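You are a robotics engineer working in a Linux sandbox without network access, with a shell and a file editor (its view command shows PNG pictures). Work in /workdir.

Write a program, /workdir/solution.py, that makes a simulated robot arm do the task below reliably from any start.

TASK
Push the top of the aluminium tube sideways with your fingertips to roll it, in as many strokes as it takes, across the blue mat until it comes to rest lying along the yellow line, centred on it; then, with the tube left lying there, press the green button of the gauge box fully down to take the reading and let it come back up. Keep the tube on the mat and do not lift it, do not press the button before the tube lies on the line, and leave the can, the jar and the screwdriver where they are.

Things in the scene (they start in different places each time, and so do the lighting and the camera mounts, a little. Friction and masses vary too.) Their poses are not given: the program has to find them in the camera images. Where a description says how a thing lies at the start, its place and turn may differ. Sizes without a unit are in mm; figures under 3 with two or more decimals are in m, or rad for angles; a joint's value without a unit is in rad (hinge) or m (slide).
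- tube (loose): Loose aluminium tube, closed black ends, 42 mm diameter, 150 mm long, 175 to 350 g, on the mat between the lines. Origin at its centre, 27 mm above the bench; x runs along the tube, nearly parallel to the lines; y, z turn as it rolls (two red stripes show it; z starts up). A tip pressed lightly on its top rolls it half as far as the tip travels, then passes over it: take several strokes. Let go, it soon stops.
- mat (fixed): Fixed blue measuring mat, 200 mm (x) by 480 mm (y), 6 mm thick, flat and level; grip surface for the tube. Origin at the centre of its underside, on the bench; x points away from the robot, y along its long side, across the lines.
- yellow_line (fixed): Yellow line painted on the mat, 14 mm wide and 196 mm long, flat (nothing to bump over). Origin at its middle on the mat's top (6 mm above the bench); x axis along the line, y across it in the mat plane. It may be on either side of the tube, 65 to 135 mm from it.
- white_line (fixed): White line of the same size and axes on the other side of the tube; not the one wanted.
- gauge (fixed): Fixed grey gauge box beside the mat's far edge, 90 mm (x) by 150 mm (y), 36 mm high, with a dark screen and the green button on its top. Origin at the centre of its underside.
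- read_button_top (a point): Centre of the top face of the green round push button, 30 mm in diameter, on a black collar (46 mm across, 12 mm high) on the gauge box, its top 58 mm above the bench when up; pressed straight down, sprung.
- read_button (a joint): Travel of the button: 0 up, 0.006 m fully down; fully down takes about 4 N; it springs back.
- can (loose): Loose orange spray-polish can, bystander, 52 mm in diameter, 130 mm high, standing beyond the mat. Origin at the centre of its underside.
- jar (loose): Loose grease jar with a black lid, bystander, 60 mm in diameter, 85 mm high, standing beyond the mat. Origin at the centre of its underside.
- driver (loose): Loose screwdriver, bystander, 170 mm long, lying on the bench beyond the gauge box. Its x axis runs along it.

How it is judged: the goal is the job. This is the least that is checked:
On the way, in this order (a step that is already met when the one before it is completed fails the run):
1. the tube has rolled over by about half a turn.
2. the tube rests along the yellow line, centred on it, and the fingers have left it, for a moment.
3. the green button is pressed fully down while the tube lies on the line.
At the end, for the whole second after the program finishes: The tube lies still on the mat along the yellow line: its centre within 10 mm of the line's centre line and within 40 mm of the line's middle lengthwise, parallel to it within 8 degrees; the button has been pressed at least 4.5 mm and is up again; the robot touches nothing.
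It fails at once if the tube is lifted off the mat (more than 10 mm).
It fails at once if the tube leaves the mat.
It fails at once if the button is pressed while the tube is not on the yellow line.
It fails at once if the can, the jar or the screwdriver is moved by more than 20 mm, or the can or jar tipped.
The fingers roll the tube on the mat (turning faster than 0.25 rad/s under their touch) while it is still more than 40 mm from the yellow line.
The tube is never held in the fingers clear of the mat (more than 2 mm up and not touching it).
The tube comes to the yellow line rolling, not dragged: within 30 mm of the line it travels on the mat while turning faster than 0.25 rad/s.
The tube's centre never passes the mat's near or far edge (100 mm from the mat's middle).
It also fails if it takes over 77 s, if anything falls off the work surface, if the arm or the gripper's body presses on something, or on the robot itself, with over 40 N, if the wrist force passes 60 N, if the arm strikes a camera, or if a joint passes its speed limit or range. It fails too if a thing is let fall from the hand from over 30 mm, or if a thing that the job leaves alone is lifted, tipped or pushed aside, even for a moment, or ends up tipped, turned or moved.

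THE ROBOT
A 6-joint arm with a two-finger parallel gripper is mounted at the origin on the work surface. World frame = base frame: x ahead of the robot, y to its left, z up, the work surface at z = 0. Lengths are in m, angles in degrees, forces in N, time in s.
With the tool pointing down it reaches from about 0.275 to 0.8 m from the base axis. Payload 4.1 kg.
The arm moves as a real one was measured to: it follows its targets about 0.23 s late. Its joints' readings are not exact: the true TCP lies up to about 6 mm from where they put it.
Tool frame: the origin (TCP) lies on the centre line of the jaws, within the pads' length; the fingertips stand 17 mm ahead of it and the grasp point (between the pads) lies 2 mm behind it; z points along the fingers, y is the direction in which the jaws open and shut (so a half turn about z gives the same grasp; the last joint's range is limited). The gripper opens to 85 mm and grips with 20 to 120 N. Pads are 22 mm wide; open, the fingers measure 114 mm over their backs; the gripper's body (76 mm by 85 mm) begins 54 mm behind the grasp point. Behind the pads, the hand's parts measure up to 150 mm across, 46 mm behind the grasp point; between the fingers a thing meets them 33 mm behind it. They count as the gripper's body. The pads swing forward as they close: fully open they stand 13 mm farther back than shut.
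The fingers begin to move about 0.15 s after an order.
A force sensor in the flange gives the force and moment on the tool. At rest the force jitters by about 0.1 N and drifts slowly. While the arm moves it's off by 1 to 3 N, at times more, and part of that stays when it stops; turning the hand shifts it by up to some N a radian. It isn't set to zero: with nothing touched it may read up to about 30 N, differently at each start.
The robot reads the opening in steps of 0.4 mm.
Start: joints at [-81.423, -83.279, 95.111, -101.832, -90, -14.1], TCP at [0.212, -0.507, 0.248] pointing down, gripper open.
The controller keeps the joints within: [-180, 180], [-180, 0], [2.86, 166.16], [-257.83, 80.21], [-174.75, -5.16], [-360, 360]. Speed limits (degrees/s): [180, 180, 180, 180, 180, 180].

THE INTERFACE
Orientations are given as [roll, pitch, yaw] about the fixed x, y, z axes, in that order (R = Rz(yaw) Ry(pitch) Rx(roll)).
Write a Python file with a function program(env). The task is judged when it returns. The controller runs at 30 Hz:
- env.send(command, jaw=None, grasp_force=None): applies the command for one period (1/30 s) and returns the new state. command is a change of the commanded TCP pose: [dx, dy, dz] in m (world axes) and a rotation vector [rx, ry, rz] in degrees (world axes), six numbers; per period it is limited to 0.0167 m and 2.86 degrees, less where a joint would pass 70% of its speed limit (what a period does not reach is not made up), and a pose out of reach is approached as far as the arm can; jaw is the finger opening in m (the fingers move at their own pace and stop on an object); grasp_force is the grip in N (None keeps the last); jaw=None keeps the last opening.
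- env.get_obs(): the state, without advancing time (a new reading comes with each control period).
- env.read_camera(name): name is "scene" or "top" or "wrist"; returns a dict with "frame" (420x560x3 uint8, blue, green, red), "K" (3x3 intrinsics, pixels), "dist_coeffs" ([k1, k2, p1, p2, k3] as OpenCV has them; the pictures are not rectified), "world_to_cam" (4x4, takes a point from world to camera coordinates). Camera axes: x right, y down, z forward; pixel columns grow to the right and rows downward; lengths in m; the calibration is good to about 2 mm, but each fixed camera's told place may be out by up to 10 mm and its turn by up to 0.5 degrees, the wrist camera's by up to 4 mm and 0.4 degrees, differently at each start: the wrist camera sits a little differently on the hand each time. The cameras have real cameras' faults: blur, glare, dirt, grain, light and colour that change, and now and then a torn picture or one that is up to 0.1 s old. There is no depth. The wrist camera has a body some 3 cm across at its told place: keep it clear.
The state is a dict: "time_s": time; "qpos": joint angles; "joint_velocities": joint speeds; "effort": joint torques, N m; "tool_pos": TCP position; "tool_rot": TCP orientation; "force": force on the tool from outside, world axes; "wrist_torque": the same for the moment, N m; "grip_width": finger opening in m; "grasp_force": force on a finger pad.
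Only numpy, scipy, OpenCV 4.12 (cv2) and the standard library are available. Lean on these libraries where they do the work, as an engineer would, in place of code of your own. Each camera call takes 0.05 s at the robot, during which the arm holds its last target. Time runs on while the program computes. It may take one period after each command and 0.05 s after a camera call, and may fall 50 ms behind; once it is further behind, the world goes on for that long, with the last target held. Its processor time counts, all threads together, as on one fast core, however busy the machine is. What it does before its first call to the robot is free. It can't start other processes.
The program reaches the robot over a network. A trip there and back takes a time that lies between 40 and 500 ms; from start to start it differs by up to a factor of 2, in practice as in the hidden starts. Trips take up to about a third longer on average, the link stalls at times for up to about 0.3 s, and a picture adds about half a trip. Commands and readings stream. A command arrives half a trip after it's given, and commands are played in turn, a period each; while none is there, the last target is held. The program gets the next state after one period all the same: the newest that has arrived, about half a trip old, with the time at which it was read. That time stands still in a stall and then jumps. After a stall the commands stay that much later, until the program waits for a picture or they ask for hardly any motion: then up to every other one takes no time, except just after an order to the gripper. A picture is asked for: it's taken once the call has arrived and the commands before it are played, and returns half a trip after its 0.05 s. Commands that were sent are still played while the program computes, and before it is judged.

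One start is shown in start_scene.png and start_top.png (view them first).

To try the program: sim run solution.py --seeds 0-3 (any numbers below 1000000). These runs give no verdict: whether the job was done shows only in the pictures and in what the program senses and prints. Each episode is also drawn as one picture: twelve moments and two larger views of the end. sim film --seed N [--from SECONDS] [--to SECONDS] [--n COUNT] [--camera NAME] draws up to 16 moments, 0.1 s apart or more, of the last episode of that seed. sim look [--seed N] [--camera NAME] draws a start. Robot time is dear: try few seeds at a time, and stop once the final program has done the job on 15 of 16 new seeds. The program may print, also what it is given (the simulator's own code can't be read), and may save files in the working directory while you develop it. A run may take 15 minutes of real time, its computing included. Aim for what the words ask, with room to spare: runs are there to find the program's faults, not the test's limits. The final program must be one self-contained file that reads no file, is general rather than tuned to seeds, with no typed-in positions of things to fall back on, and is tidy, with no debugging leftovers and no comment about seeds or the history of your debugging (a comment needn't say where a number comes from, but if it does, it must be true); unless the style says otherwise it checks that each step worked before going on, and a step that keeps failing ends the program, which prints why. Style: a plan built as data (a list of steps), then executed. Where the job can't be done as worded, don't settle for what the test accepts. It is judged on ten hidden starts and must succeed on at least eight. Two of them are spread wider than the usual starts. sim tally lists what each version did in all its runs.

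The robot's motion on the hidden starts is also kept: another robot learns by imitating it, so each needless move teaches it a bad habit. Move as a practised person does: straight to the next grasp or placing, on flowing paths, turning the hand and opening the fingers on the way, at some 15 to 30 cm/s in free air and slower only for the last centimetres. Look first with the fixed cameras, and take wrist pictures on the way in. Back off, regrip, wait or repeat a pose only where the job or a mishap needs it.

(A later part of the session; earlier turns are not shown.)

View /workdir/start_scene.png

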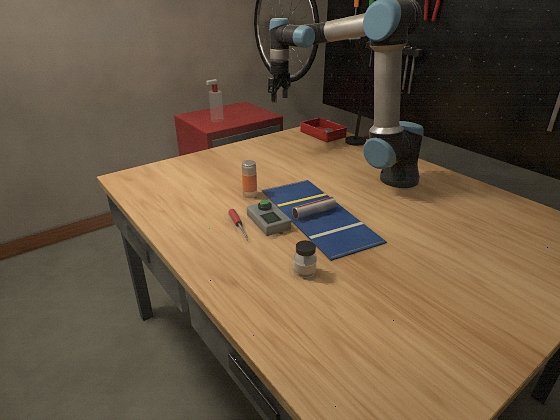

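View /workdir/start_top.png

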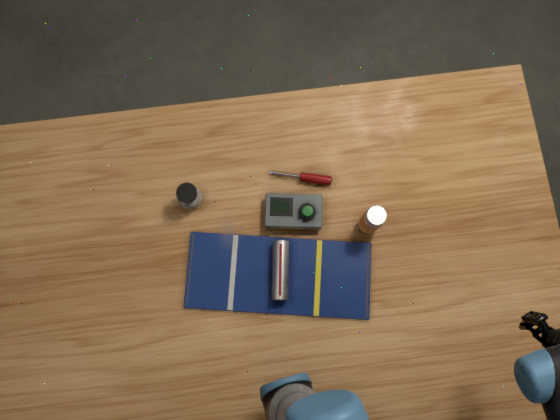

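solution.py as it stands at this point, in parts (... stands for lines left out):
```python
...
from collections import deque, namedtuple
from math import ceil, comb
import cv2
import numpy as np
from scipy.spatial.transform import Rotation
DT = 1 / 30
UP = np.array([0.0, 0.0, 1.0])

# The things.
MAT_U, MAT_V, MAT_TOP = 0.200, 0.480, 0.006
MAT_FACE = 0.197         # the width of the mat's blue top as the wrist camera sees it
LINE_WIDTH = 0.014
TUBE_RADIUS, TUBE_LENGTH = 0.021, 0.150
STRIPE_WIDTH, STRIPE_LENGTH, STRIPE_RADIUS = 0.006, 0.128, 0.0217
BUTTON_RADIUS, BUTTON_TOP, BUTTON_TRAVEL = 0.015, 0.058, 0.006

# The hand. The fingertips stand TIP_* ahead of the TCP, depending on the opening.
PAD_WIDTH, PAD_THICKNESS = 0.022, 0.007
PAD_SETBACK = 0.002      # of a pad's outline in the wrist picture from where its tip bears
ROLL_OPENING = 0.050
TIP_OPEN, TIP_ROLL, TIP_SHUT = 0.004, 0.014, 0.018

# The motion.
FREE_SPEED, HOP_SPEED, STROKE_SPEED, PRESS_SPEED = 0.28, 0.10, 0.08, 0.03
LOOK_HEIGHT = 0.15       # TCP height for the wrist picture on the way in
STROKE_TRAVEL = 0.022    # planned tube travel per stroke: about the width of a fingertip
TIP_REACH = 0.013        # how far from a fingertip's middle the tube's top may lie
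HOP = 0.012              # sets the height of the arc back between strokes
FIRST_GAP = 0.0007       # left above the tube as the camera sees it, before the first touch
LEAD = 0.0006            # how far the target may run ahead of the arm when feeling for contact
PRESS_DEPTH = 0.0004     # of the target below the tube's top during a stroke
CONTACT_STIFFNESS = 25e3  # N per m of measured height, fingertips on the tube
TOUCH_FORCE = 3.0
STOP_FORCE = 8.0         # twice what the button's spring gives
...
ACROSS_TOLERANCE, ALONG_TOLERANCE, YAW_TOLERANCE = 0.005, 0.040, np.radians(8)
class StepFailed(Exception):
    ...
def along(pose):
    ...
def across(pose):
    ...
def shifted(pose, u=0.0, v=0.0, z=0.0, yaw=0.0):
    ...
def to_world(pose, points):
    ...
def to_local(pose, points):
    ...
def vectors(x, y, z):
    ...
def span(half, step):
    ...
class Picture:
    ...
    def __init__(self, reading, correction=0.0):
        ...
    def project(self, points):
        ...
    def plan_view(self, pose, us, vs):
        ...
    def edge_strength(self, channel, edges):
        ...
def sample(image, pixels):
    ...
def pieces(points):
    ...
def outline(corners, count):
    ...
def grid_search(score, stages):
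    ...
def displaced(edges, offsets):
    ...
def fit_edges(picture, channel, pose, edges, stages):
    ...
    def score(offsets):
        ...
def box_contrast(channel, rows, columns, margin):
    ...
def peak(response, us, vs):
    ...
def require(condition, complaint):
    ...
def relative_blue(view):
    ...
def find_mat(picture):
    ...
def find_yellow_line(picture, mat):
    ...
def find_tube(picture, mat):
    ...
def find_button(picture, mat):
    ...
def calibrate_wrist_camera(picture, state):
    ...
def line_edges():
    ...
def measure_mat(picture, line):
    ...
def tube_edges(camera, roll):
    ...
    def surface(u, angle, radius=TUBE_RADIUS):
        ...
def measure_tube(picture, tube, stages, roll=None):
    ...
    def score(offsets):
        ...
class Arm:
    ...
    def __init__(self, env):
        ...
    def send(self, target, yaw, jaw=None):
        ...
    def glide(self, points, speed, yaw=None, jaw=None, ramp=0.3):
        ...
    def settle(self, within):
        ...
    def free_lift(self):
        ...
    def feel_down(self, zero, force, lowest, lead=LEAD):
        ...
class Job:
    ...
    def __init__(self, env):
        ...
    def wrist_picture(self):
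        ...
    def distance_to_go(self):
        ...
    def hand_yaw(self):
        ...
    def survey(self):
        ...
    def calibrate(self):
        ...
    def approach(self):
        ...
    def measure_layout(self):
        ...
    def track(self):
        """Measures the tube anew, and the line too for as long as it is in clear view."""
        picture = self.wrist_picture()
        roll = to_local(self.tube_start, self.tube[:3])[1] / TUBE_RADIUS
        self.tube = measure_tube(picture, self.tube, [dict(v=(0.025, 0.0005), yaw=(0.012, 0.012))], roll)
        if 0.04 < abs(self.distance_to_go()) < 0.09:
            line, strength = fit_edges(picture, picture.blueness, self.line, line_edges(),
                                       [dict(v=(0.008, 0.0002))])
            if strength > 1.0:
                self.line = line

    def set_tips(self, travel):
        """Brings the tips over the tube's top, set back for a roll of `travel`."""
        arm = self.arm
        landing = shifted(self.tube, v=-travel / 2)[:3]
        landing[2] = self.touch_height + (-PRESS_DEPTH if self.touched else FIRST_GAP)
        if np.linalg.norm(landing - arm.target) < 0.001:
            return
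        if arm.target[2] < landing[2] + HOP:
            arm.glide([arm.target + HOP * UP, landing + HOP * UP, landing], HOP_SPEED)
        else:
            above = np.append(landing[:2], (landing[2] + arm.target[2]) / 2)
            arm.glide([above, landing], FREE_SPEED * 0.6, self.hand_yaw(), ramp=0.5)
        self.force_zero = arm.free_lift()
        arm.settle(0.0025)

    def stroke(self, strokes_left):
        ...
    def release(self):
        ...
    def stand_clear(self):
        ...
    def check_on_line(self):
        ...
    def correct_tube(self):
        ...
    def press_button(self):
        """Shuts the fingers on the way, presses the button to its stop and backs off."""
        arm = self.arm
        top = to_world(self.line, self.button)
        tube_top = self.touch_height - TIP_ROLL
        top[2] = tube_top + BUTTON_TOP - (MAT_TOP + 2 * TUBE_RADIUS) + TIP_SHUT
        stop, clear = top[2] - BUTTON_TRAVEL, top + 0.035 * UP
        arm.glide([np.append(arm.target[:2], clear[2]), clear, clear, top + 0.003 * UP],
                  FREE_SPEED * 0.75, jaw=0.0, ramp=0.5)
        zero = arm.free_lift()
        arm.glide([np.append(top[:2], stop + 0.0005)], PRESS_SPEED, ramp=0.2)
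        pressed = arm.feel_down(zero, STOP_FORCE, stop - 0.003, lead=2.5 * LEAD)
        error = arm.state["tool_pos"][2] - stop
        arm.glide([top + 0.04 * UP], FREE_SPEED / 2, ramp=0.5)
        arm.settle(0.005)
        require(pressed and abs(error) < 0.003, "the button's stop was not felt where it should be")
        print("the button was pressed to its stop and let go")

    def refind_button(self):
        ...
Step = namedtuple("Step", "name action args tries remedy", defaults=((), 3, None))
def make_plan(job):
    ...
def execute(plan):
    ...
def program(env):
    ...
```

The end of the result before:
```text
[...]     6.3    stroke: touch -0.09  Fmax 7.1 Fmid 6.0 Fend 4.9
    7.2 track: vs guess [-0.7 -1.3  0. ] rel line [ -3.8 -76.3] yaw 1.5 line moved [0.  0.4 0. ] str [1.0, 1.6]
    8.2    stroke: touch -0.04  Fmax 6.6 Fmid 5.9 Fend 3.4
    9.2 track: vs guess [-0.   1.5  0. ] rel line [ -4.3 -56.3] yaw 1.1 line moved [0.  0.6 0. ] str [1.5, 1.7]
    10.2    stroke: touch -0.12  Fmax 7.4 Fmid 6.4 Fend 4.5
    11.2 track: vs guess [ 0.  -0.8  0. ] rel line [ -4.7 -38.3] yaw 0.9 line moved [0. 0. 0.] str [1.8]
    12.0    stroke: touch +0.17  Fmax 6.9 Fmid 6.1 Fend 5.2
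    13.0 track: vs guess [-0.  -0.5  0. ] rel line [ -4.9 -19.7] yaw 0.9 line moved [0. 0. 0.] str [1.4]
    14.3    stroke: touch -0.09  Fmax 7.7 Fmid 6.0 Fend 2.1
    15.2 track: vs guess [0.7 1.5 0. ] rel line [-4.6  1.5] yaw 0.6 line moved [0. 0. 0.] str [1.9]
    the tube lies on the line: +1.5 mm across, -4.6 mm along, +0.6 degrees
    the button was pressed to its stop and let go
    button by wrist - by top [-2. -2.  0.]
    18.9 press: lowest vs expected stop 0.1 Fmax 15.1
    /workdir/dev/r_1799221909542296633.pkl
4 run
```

```bash
cd /workdir; python3 - <<'E'
s=open('solution.py').read()
def rep(a,b):
    global s
    assert s.count(a)==1,a
    s=s.replace(a,b)
rep("if 0.04 < abs(self.distance_to_go()) < 0.09:","if 0.055 < abs(self.distance_to_go()) < 0.09:")
rep("[dict(v=(0.008, 0.0002))])\n            if strength > 1.0:","[dict(v=(0.003, 0.0002))])\n            if strength > 1.4:")
rep("""        self.force_zero = arm.free_lift()
        arm.settle(0.0025)
""","""        arm.settle(0.0025)
        self.force_zero = arm.free_lift()
""")
rep("TIP_SHUT = 0.004, 0.014, 0.018","TIP_SHUT = 0.004, 0.014, 0.017")
rep("BUTTON_TRAVEL = 0.015, 0.058, 0.006\n","BUTTON_TRAVEL = 0.015, 0.058, 0.006\n")
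rep("tube_top = self.touch_height - TIP_ROLL\n","tube_top = self.touch_height - TIP_ROLL + EDGE_TOUCH\n")
rep("ROLL_OPENING = 0.050\n","EDGE_TOUCH = 0.001       # allowance for the tips meeting the tube with their edges, a little low\nROLL_OPENING = 0.050\n")
open('solution.py','w').write(s)
E
sed -n 1,60p solution.py; sed -n '/^class Job/,$p' solution.py; awk 'length>110' solution.py
```

```bash
cd /workdir; sim run solution.py --seeds 2000-2007
```

```text
"""Roll the tube onto the yellow line with the fingertips, then press the gauge's button.

The top camera gives the layout, from which a list of steps is planned. The wrist camera,
calibrated on the fingertips, measures tube and line before each stroke, and the force
sensor finds the tube's top and the button's stop.

Lengths are in m and angles in rad. A pose on the bench is (x, y, z, yaw); its axes u and v
run along and across the lines.
"""
from collections import deque, namedtuple
from math import ceil, comb

import cv2
import numpy as np
from scipy.spatial.transform import Rotation

DT = 1 / 30
UP = np.array([0.0, 0.0, 1.0])

# The things.
MAT_U, MAT_V, MAT_TOP = 0.200, 0.480, 0.006
MAT_FACE = 0.197         # the width of the mat's blue top as the wrist camera sees it
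LINE_WIDTH = 0.014
TUBE_RADIUS, TUBE_LENGTH = 0.021, 0.150
STRIPE_WIDTH, STRIPE_LENGTH, STRIPE_RADIUS = 0.006, 0.128, 0.0217
BUTTON_RADIUS, BUTTON_TOP, BUTTON_TRAVEL = 0.015, 0.058, 0.006

# The hand. The fingertips stand TIP_* ahead of the TCP, depending on the opening.
PAD_WIDTH, PAD_THICKNESS = 0.022, 0.007
PAD_SETBACK = 0.002      # of a pad's outline in the wrist picture from where its tip bears
EDGE_TOUCH = 0.001       # allowance for the tips meeting the tube with their edges, a little low
ROLL_OPENING = 0.050
TIP_OPEN, TIP_ROLL, TIP_SHUT = 0.004, 0.014, 0.017

# The motion.
FREE_SPEED, HOP_SPEED, STROKE_SPEED, PRESS_SPEED = 0.28, 0.10, 0.08, 0.03
LOOK_HEIGHT = 0.15       # TCP height for the wrist picture on the way in
STROKE_TRAVEL = 0.022    # planned tube travel per stroke: about the width of a fingertip
TIP_REACH = 0.013        # how far from a fingertip's middle the tube's top may lie
HOP = 0.012              # sets the height of the arc back between strokes
FIRST_GAP = 0.0007       # left above the tube as the camera sees it, before the first touch
LEAD = 0.0006            # how far the target may run ahead of the arm when feeling for contact
PRESS_DEPTH = 0.0004     # of the target below the tube's top during a stroke
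CONTACT_STIFFNESS = 25e3  # N per m of measured height, fingertips on the tube
TOUCH_FORCE = 3.0
STOP_FORCE = 8.0         # twice what the button's spring gives

# What counts as lying on the line.
ACROSS_TOLERANCE, ALONG_TOLERANCE, YAW_TOLERANCE = 0.005, 0.040, np.radians(8)


class StepFailed(Exception):
    """A step did not work; the message says why."""


# ---------------------------------------------------------------------------- geometry

def along(pose):
    return np.array([np.cos(pose[3]), np.sin(pose[3]), 0.0])

class Job:
    """What is known of the scene, and the steps that act on it."""

    def __init__(self, env):
        self.env = env
        self.arm = Arm(env)
        self.correction = None      # of the wrist camera's place
        self.line = self.tube = None
        self.tube_start = None      # where the tube lay with a stripe on top
        self.button = None          # in the line's frame
        self.touch_height = None    # TCP height at which the tips meet the tube's top
        self.touched = False
        self.force_zero = None

    def wrist_picture(self):
        return Picture(self.env.read_camera("wrist"), self.correction)

    def distance_to_go(self):
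        """The signed distance that the tube must roll to have its centre on the line."""
        return -to_local(self.line, self.tube[:3])[1] / np.cos(self.tube[3] - self.line[3])

    def hand_yaw(self):
        """With this yaw the two fingertips stand side by side along the tube."""
        return self.tube[3] - np.pi / 2

    def survey(self):
        picture = Picture(self.env.read_camera("top"))
        mat = find_mat(picture)
        self.line, self.tube = find_yellow_line(picture, mat), find_tube(picture, mat)
        self.button = to_local(self.line, find_button(picture, mat))
        require(0.04 < abs(self.distance_to_go()) < 0.2, "tube and line are not a likely way apart")

    def calibrate(self):
        picture = Picture(self.env.read_camera("wrist"))
        self.correction = calibrate_wrist_camera(picture, self.env.get_obs())

    def approach(self):
        """Flies in above the tube, stopping short so that the camera also sees the line."""
        view = shifted(self.tube, v=min(-0.015, self.distance_to_go() + 0.085))
        self.arm.glide([np.append(view[:2], LOOK_HEIGHT)], FREE_SPEED, self.hand_yaw(),
                       jaw=ROLL_OPENING, ramp=0.6)
        self.arm.settle(0.003)

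    def measure_layout(self):
        picture = self.wrist_picture()
        line = measure_mat(picture, self.line)
        guess = shifted(line, *to_local(self.line, self.tube[:3]))
        self.tube = self.tube_start = measure_tube(picture, guess, [
            dict(v=(0.012, 0.001), yaw=(0.18, 0.02)), dict(u=(0.025, 0.0007)),
            dict(v=(0.002, 0.0005), yaw=(0.02, 0.005))])
        self.line = line
        self.touch_height = self.tube[2] + TUBE_RADIUS + TIP_ROLL

    def track(self):
        """Measures the tube anew, and the line too for as long as it is in clear view."""
        picture = self.wrist_picture()
        roll = to_local(self.tube_start, self.tube[:3])[1] / TUBE_RADIUS
        self.tube = measure_tube(picture, self.tube, [dict(v=(0.025, 0.0005), yaw=(0.012, 0.012))], roll)
        if 0.055 < abs(self.distance_to_go()) < 0.09:
            line, strength = fit_edges(picture, picture.blueness, self.line, line_edges(),
                                       [dict(v=(0.003, 0.0002))])
            if strength > 1.4:
                self.line = line

    def set_tips(self, travel):
        """Brings the tips over the tube's top, set back for a roll of `travel`."""
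        arm = self.arm
        landing = shifted(self.tube, v=-travel / 2)[:3]
        landing[2] = self.touch_height + (-PRESS_DEPTH if self.touched else FIRST_GAP)
        if np.linalg.norm(landing - arm.target) < 0.001:
            return
        if arm.target[2] < landing[2] + HOP:
            arm.glide([arm.target + HOP * UP, landing + HOP * UP, landing], HOP_SPEED)
        else:
            above = np.append(landing[:2], (landing[2] + arm.target[2]) / 2)
            arm.glide([above, landing], FREE_SPEED * 0.6, self.hand_yaw(), ramp=0.5)
        arm.settle(0.0025)
        self.force_zero = arm.free_lift()

    def stroke(self, strokes_left):
        """Sets the tips on the tube and rolls it by its share of the way still to go."""
        arm = self.arm
        direction = np.sign(self.distance_to_go())
        self.set_tips(direction * min(abs(self.distance_to_go()) / strokes_left, STROKE_TRAVEL))
        self.track()
        ahead = -direction * to_local(self.tube, arm.target)[1]
        require(-TIP_REACH / 2 < ahead < TIP_REACH + 0.002, "the tube is not under the fingertips")
        lowest = self.touch_height - (0.003 if self.touched else 0.008)
        require(arm.feel_down(self.force_zero, TOUCH_FORCE, lowest), "the fingertips do not feel the tube")
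        squeeze = (arm.state["force"][2] - self.force_zero) / CONTACT_STIFFNESS
        self.touch_height, self.touched = arm.state["tool_pos"][2] + squeeze, True

        # The tips travel twice as far as the tube, whose top so moves back under them.
        share = direction * self.distance_to_go() / strokes_left
        travel = direction * min(share, ahead + TIP_REACH)
        start = np.append(arm.target[:2], self.touch_height - PRESS_DEPTH)
        arm.glide([start, start + 2 * travel * across(self.tube)], STROKE_SPEED)
        self.tube = shifted(self.tube, v=travel)
        if strokes_left == 1:
            arm.settle(0.002)

    def release(self):
        """Lifts the tips off the tube, high enough to clear the button later."""
        self.arm.glide([np.append(self.arm.target[:2], self.touch_height + 0.025)], FREE_SPEED / 2)
        self.arm.settle(0.003)

    def stand_clear(self):
        """Takes the tips off the tube if a failed step has left them there."""
        if self.touch_height is not None and self.arm.target[2] < self.touch_height + HOP:
            self.release()

    def check_on_line(self):
        self.track()
        u, v, _ = to_local(self.line, self.tube[:3])
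        yaw = self.tube[3] - self.line[3]
        place = f"{v * 1000:+.1f} mm across, {u * 1000:+.1f} mm along, {np.degrees(yaw):+.1f} degrees"
        require(abs(v) < ACROSS_TOLERANCE and abs(u) < ALONG_TOLERANCE and abs(yaw) < YAW_TOLERANCE,
                f"the tube is off the line: {place}")
        print(f"the tube lies on the line: {place}")

    def correct_tube(self):
        """One more stroke, if the tube has come to rest short of the line or beyond it."""
        if abs(self.distance_to_go()) >= ACROSS_TOLERANCE:
            self.stroke(1)
            self.release()

    def press_button(self):
        """Shuts the fingers on the way, presses the button to its stop and backs off."""
        arm = self.arm
        top = to_world(self.line, self.button)
        tube_top = self.touch_height - TIP_ROLL + EDGE_TOUCH
        top[2] = tube_top + BUTTON_TOP - (MAT_TOP + 2 * TUBE_RADIUS) + TIP_SHUT
        stop, clear = top[2] - BUTTON_TRAVEL, top + 0.035 * UP
        arm.glide([np.append(arm.target[:2], clear[2]), clear, clear, top + 0.003 * UP],
                  FREE_SPEED * 0.75, jaw=0.0, ramp=0.5)
        zero = arm.free_lift()
        arm.glide([np.append(top[:2], stop + 0.0005)], PRESS_SPEED, ramp=0.2)
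        pressed = arm.feel_down(zero, STOP_FORCE, stop - 0.003, lead=2.5 * LEAD)
        error = arm.state["tool_pos"][2] - stop
        arm.glide([top + 0.04 * UP], FREE_SPEED / 2, ramp=0.5)
        arm.settle(0.005)
        require(pressed and abs(error) < 0.003, "the button's stop was not felt where it should be")
        print("the button was pressed to its stop and let go")

    def refind_button(self):
        """Looks for the button from just above it, after a press that missed."""
        self.button = to_local(self.line, find_button(self.wrist_picture(), self.line))


Step = namedtuple("Step", "name action args tries remedy", defaults=((), 3, None))


def make_plan(job):
    count = ceil(abs(job.distance_to_go()) / STROKE_TRAVEL)
    return [
        Step("approach the tube", job.approach, tries=1),
        Step("measure tube and line", job.measure_layout),
        *(Step(f"stroke {k + 1} of {count}", job.stroke, (count - k,)) for k in range(count)),
        Step("let go of the tube", job.release, tries=1),
        Step("check the tube", job.check_on_line, tries=5, remedy=job.correct_tube),
        Step("press the button", job.press_button, remedy=job.refind_button),
    ]


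def execute(plan):
    """Runs the steps in turn, each up to its number of tries; tells whether all worked."""
    for step in plan:
        for attempt in range(step.tries):
            try:
                if attempt and step.remedy:
                    step.remedy()
                step.action(*step.args)
                break
            except StepFailed as failure:
                print(f"{step.name}, try {attempt + 1}: {failure}")
        else:
            print(f"stopping: '{step.name}' keeps failing")
            return False
    return True


def program(env):
    job = Job(env)
    looks = [Step("survey the bench", job.survey, tries=5),
             Step("calibrate the wrist camera", job.calibrate, tries=5)]
    if not (execute(looks) and execute(make_plan(job))):
        execute([Step("stand clear", job.stand_clear, tries=1)])
```

```text
seed 2000: ran (21.08 s)
  peaks (forces smoothed over 0.04 s; joint_speed as a share of its limit): {'wrist_N': 20.78, 'joint_speed': 0.28}
  printed:
    the tube lies on the line: +0.8 mm across, +7.2 mm along, -0.9 degrees
    the button was pressed to its stop and let go
seed 2001: ran (19.36 s)
  peaks (forces smoothed over 0.04 s; joint_speed as a share of its limit): {'wrist_N': 16.59, 'joint_speed': 0.23}
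  printed:
    the tube lies on the line: +0.5 mm across, +0.5 mm along, -0.5 degrees
    the button was pressed to its stop and let go
seed 2002: ran (22.67 s)
  peaks (forces smoothed over 0.04 s; joint_speed as a share of its limit): {'wrist_N': 16.77, 'joint_speed': 0.27}
  printed:
    the tube lies on the line: -0.8 mm across, +0.1 mm along, -0.2 degrees
    the button was pressed to its stop and let go
seed 2003: ran (19.52 s)
  peaks (forces smoothed over 0.04 s; joint_speed as a share of its limit): {'wrist_N': 16.48, 'joint_speed': 0.23}
  printed:
    the tube lies on the line: -1.0 mm across, +6.6 mm along, -2.9 degrees
    the button was pressed to its stop and let go
seed 2004: ran (21.08 s)
  peaks (forces smoothed over 0.04 s; joint_speed as a share of its limit): {'wrist_N': 19.97, 'joint_speed': 0.26}
  printed:
    the tube lies on the line: +0.8 mm across, -10.6 mm along, -2.1 degrees
    the button was pressed to its stop and let go
seed 2005: ran (19.83 s)
  peaks (forces smoothed over 0.04 s; joint_speed as a share of its limit): {'wrist_N': 20.28, 'joint_speed': 0.25}
  printed:
    the tube lies on the line: +1.2 mm across, +7.1 mm along, -2.0 degrees
    the button was pressed to its stop and let go
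seed 2006: ran (22.2 s)
  peaks (forces smoothed over 0.04 s; joint_speed as a share of its limit): {'wrist_N': 19.03, 'joint_speed': 0.28}
  printed:
    the tube lies on the line: -1.0 mm across, +3.7 mm along, +2.9 degrees
    the button was pressed to its stop and let go
seed 2007: ran (20.59 s)
  peaks (forces smoothed over 0.04 s; joint_speed as a share of its limit): {'wrist_N': 17.33, 'joint_speed': 0.25}
  printed:
    the tube lies on the line: -0.0 mm across, +7.3 mm along, +1.7 degrees
    the button was pressed to its stop and let go
seed 2000 drawn, picture: /workdir/pics/film_25_2000.png
seed 2001 drawn, picture: /workdir/pics/film_25_2001.png
seed 2002 drawn, picture: /workdir/pics/film_25_2002.png
seed 2003 drawn, picture: /workdir/pics/film_25_2003.png
seed 2004 drawn, picture: /workdir/pics/film_25_2004.png
seed 2005 drawn, picture: /workdir/pics/film_25_2005.png
seed 2006 drawn, picture: /workdir/pics/film_25_2006.png
seed 2007 drawn, picture: /workdir/pics/film_25_2007.png
8 run
```

```bash
cd /workdir; sim run solution.py --seeds 2008-2015 | grep -v -e drawn -e printed; python3 -c "
import cv2,glob,numpy as np
ims=[];w=[]
for s in range(2000,2016):
    im=cv2.imread(glob.glob(f'pics/film_*_{s}.png')[0]); a=cv2.resize(im[760:1040,730:1070],None,fx=1.4,fy=1.4,interpolation=cv2.INTER_CUBIC); cv2.putText(a,str(s),(5,20),0,.7,(255,255,255),2); ims.append(a); w.append(cv2.resize(im[675:,:600],None,fx=.6,fy=.6))
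cv2.imwrite('dev/m.png',np.vstack([np.hstack(ims[i:i+4]) for i in range(0,16,4)]));cv2.imwrite('dev/w.png',np.vstack([np.hstack(w[i:i+4]) for i in range(0,16,4)]))"; sim tally
```

View /workdir/dev/m.png

View /workdir/dev/w.png

```text
seed 2008: ran (20.89 s)
  peaks (forces smoothed over 0.04 s; joint_speed as a share of its limit): {'wrist_N': 17.83, 'joint_speed': 0.29}
    the tube lies on the line: +0.3 mm across, +8.8 mm along, -0.1 degrees
    the button was pressed to its stop and let go
seed 2009: ran (23.3 s)
  peaks (forces smoothed over 0.04 s; joint_speed as a share of its limit): {'wrist_N': 16.67, 'joint_speed': 0.26}
    the tube lies on the line: -0.3 mm across, +2.9 mm along, -3.1 degrees
    the button was pressed to its stop and let go
seed 2010: ran (21.26 s)
  peaks (forces smoothed over 0.04 s; joint_speed as a share of its limit): {'wrist_N': 18.76, 'joint_speed': 0.3}
    the tube lies on the line: -0.8 mm across, +5.8 mm along, +2.3 degrees
    the button was pressed to its stop and let go
seed 2011: ran (20.22 s)
  peaks (forces smoothed over 0.04 s; joint_speed as a share of its limit): {'wrist_N': 20.43, 'joint_speed': 0.3}
    the tube lies on the line: +1.8 mm across, -11.3 mm along, +2.4 degrees
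    the button was pressed to its stop and let go
seed 2012: ran (18.81 s)
  peaks (forces smoothed over 0.04 s; joint_speed as a share of its limit): {'wrist_N': 18.09, 'joint_speed': 0.28}
    the tube lies on the line: +0.2 mm across, -13.8 mm along, -2.9 degrees
    the button was pressed to its stop and let go
seed 2013: ran (20.83 s)
  peaks (forces smoothed over 0.04 s; joint_speed as a share of its limit): {'wrist_N': 17.34, 'joint_speed': 0.23}
    the tube lies on the line: -0.9 mm across, +2.1 mm along, +0.1 degrees
    the button was pressed to its stop and let go
seed 2014: ran (24.27 s)
  peaks (forces smoothed over 0.04 s; joint_speed as a share of its limit): {'wrist_N': 16.78, 'joint_speed': 0.27}
    the tube lies on the line: -0.5 mm across, -6.0 mm along, -0.9 degrees
    the button was pressed to its stop and let go
seed 2015: ran (20.48 s)
  peaks (forces smoothed over 0.04 s; joint_speed as a share of its limit): {'wrist_N': 18.74, 'joint_speed': 0.23}
    the tube lies on the line: +1.0 mm across, -9.1 mm along, +3.7 degrees
    the button was pressed to its stop and let go
8 run
version 1, dev/grab.py: 1 runs, on seeds 0; peak wrist force 0 N, highest fall 0 mm, largest shift of a thing to be left alone 0 mm
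version 2, dev/e1.py: 1 runs, on seeds 0; peak wrist force 1 N, highest fall 0 mm, largest shift of a thing to be left alone 0 mm
version 3, dev/e2.py: 1 runs, on seeds 0; peak wrist force 33 N, highest fall 0 mm, largest shift of a thing to be left alone 0 mm
version 4, dev/e3.py: 4 runs, on seeds 6,8-9,11; peak wrist force 2 N, highest fall 0 mm, largest shift of a thing to be left alone 0 mm
version 5, dev/t.py: 2 runs, on seeds 0,9; peak wrist force 27 N, highest fall 0 mm, largest shift of a thing to be left alone 0 mm
version 6, dev/t.py: 4 runs, on seeds 2,6,8,11; peak wrist force 19 N, highest fall 0 mm, largest shift of a thing to be left alone 0 mm
version 7, dev/t.py: 4 runs, on seeds 111,115,120,127; peak wrist force 20 N, highest fall 0 mm, largest shift of a thing to be left alone 0 mm
version 8, solution.py as it stands: 16 runs, on seeds 2000-2015; peak wrist force 21 N, highest fall 0 mm, largest shift of a thing to be left alone 0 mm
```

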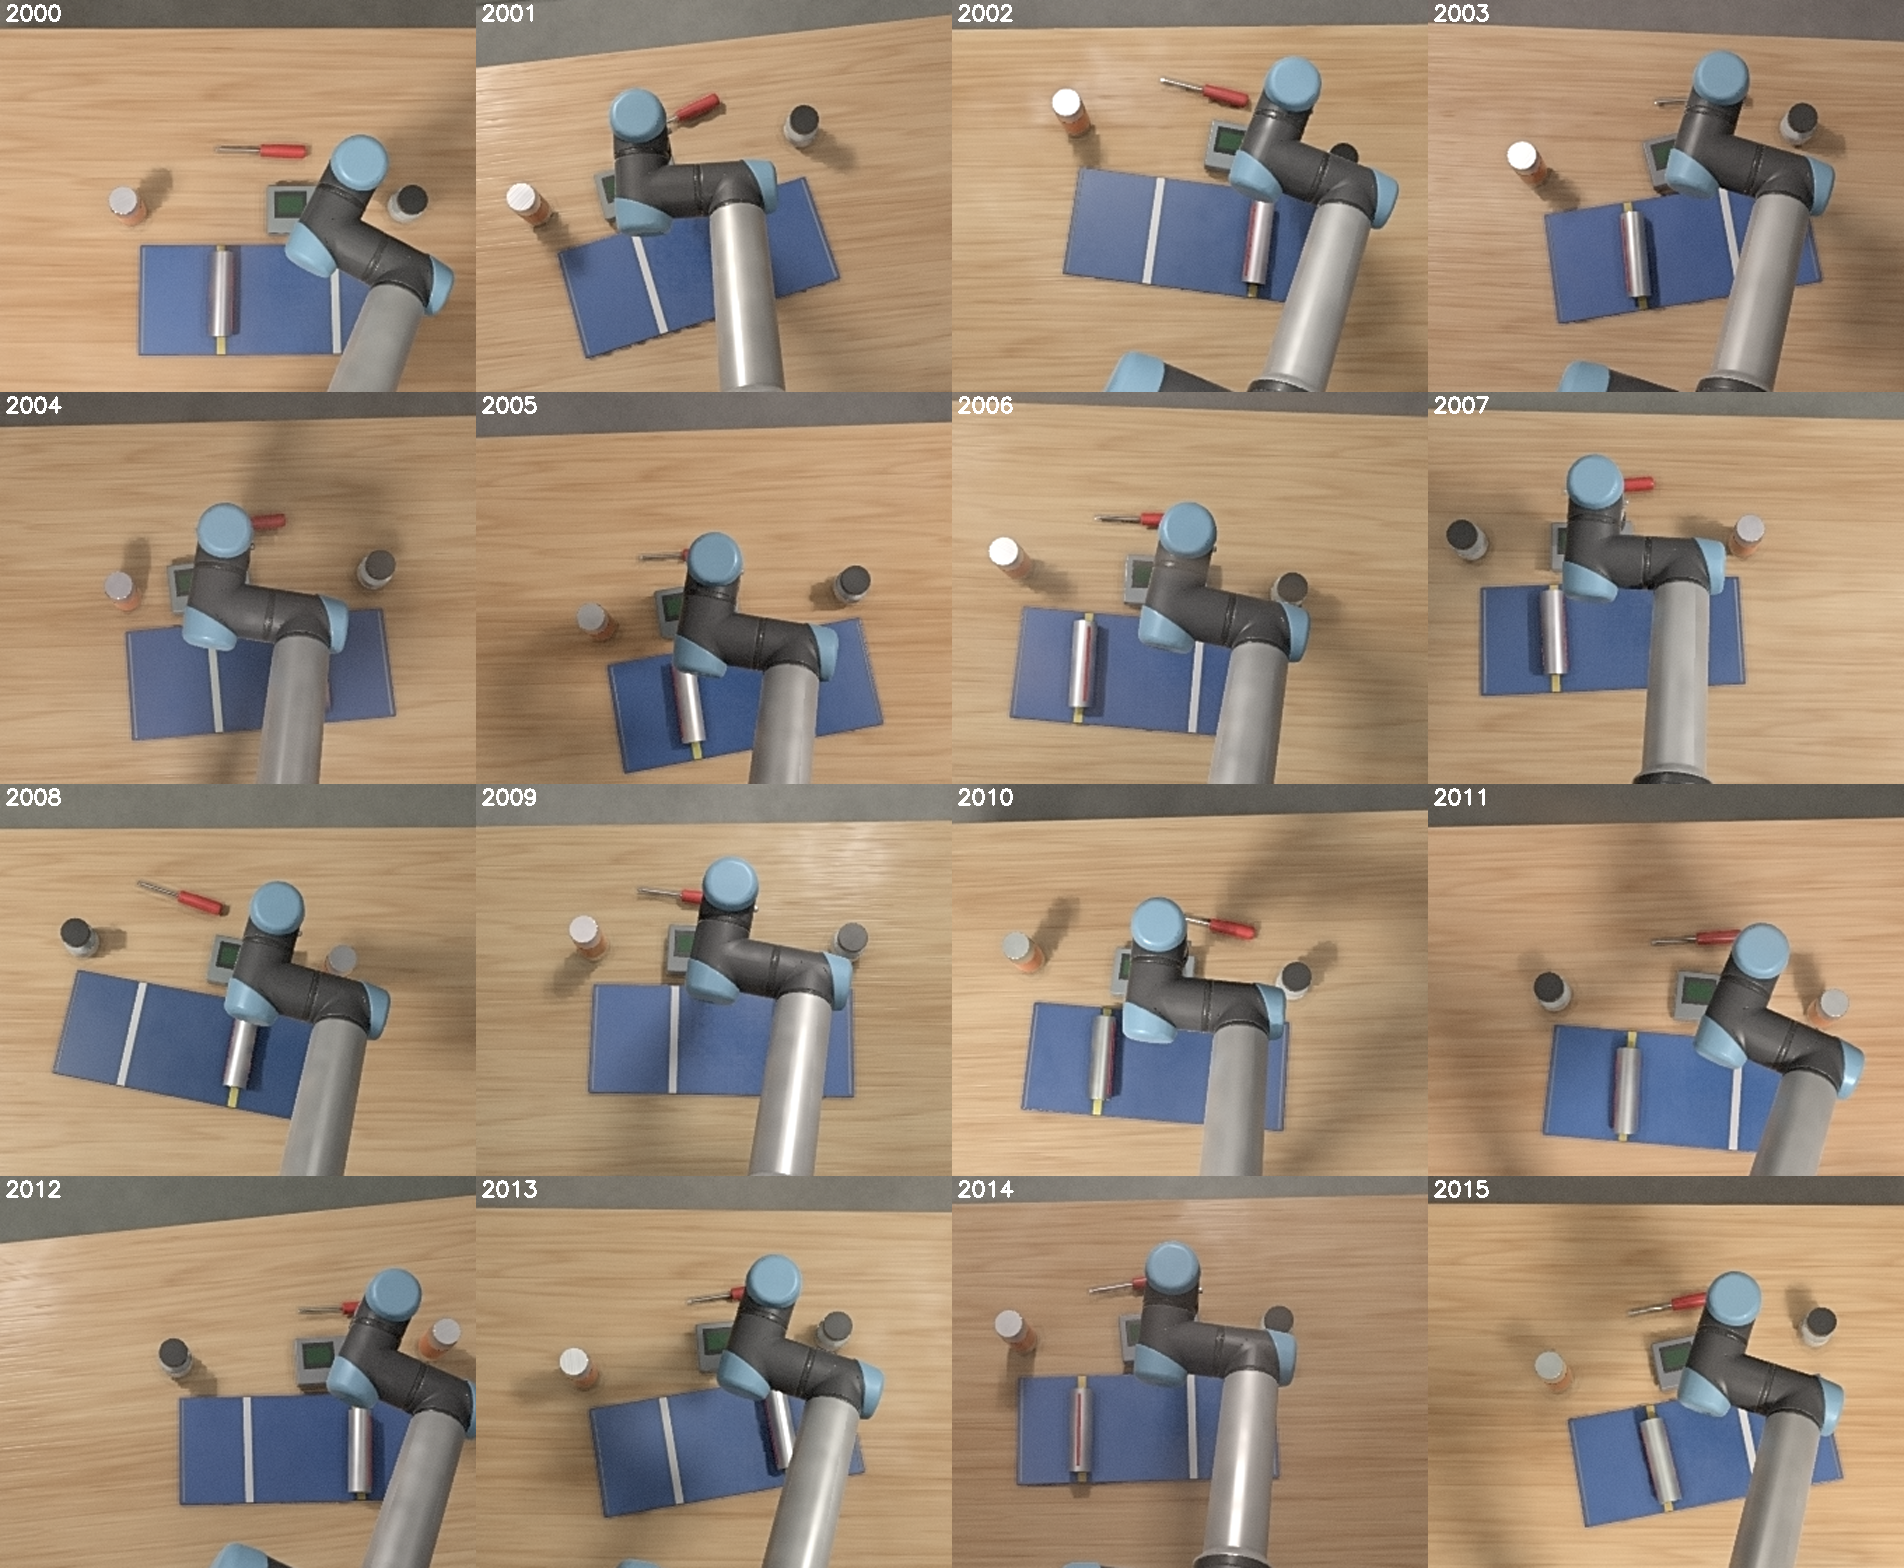

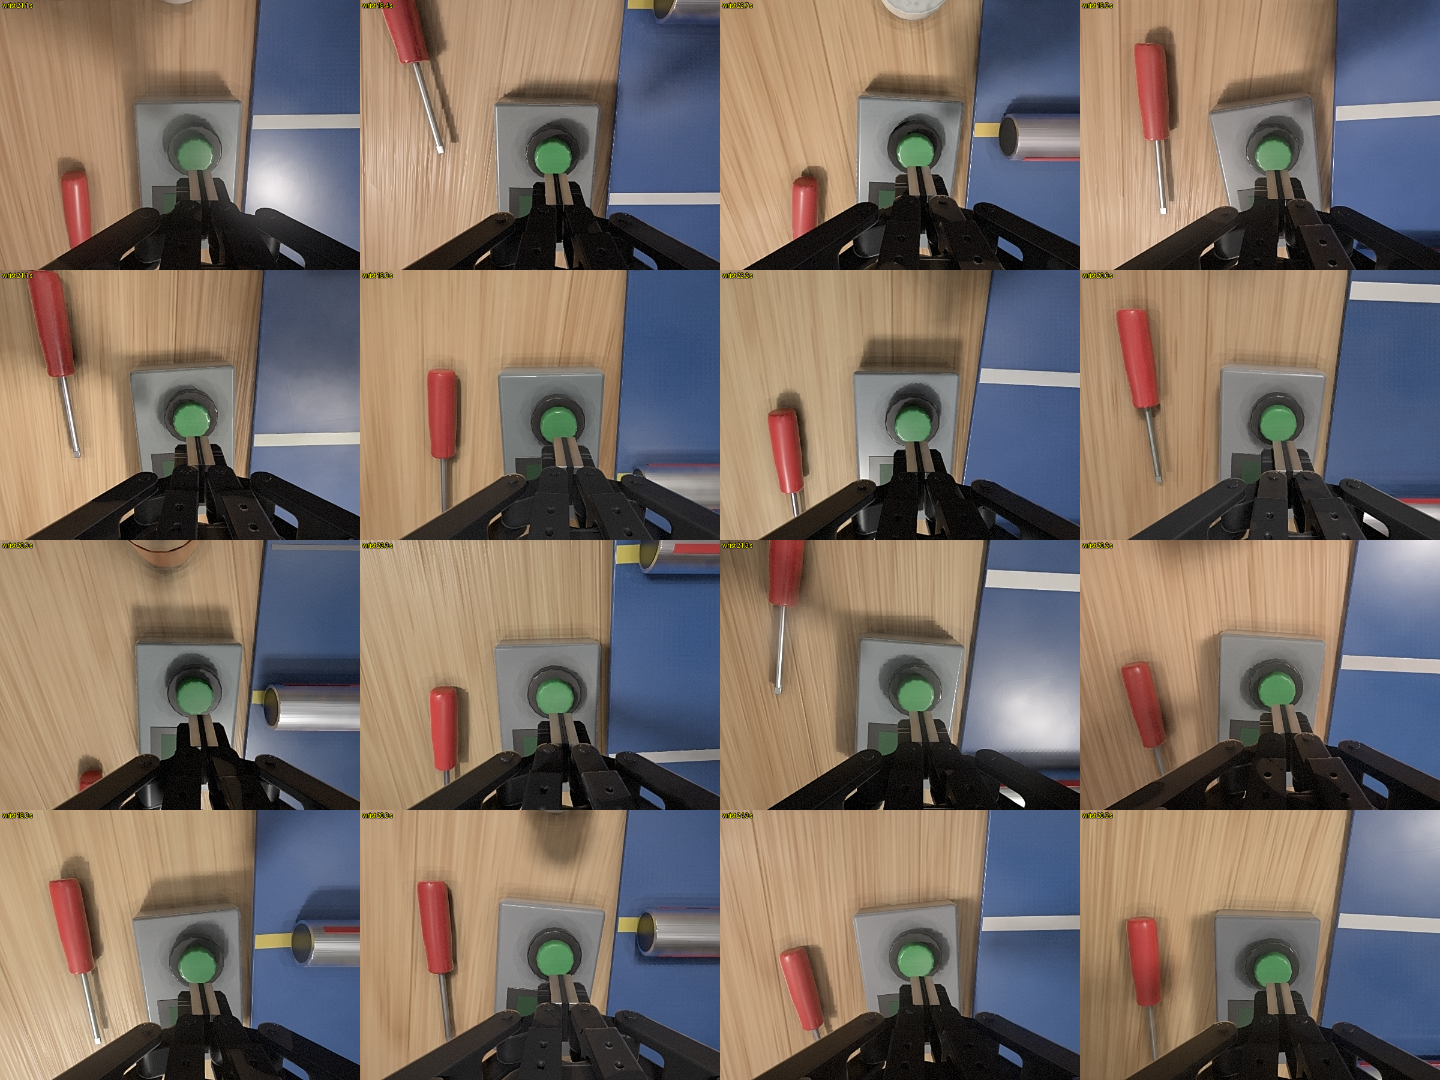

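```bash
cd /workdir; f=$(sim film --seed 2004 --from 14 --to 17.5 --n 8 --camera wrist | grep -o '/workdir.*png'); cp $f dev/m.png; rm -rf __pycache__
```

View /workdir/dev/m.png

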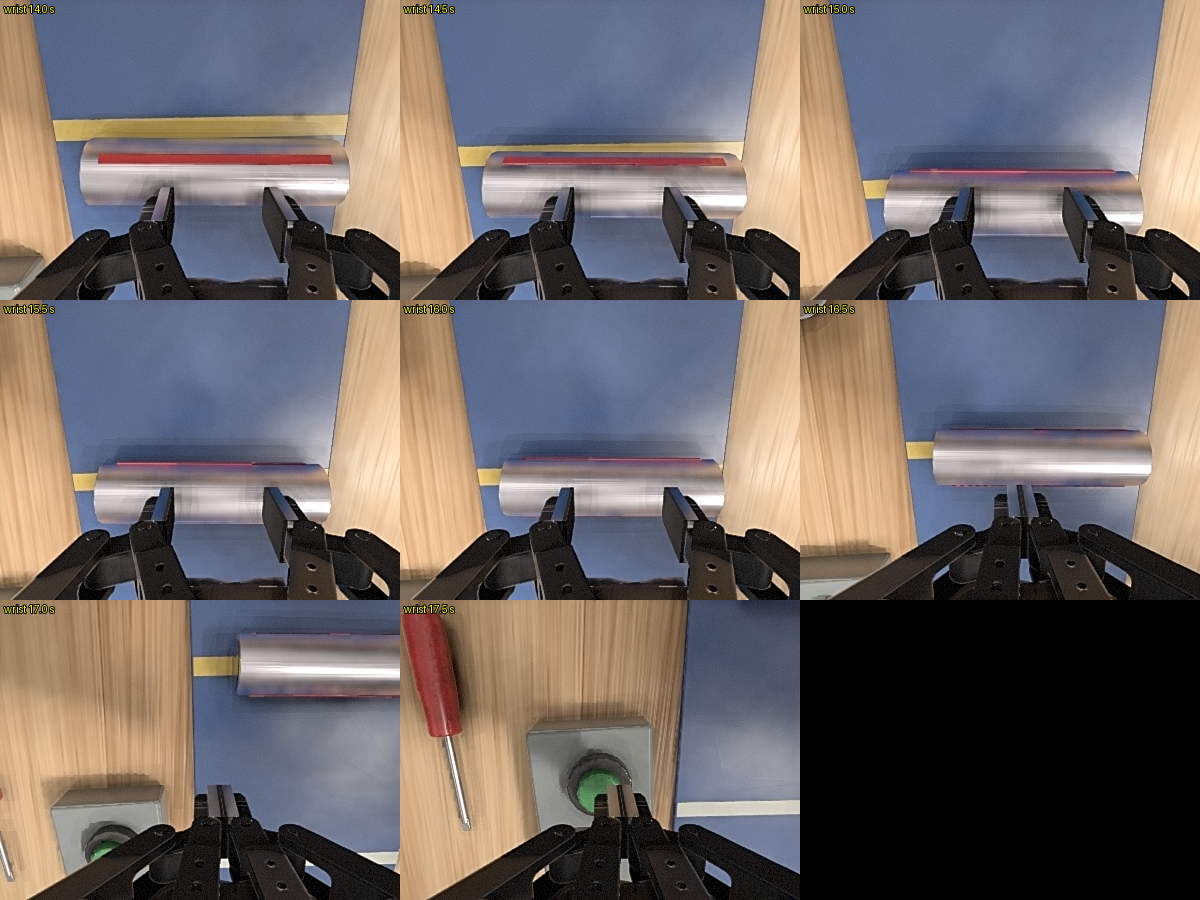

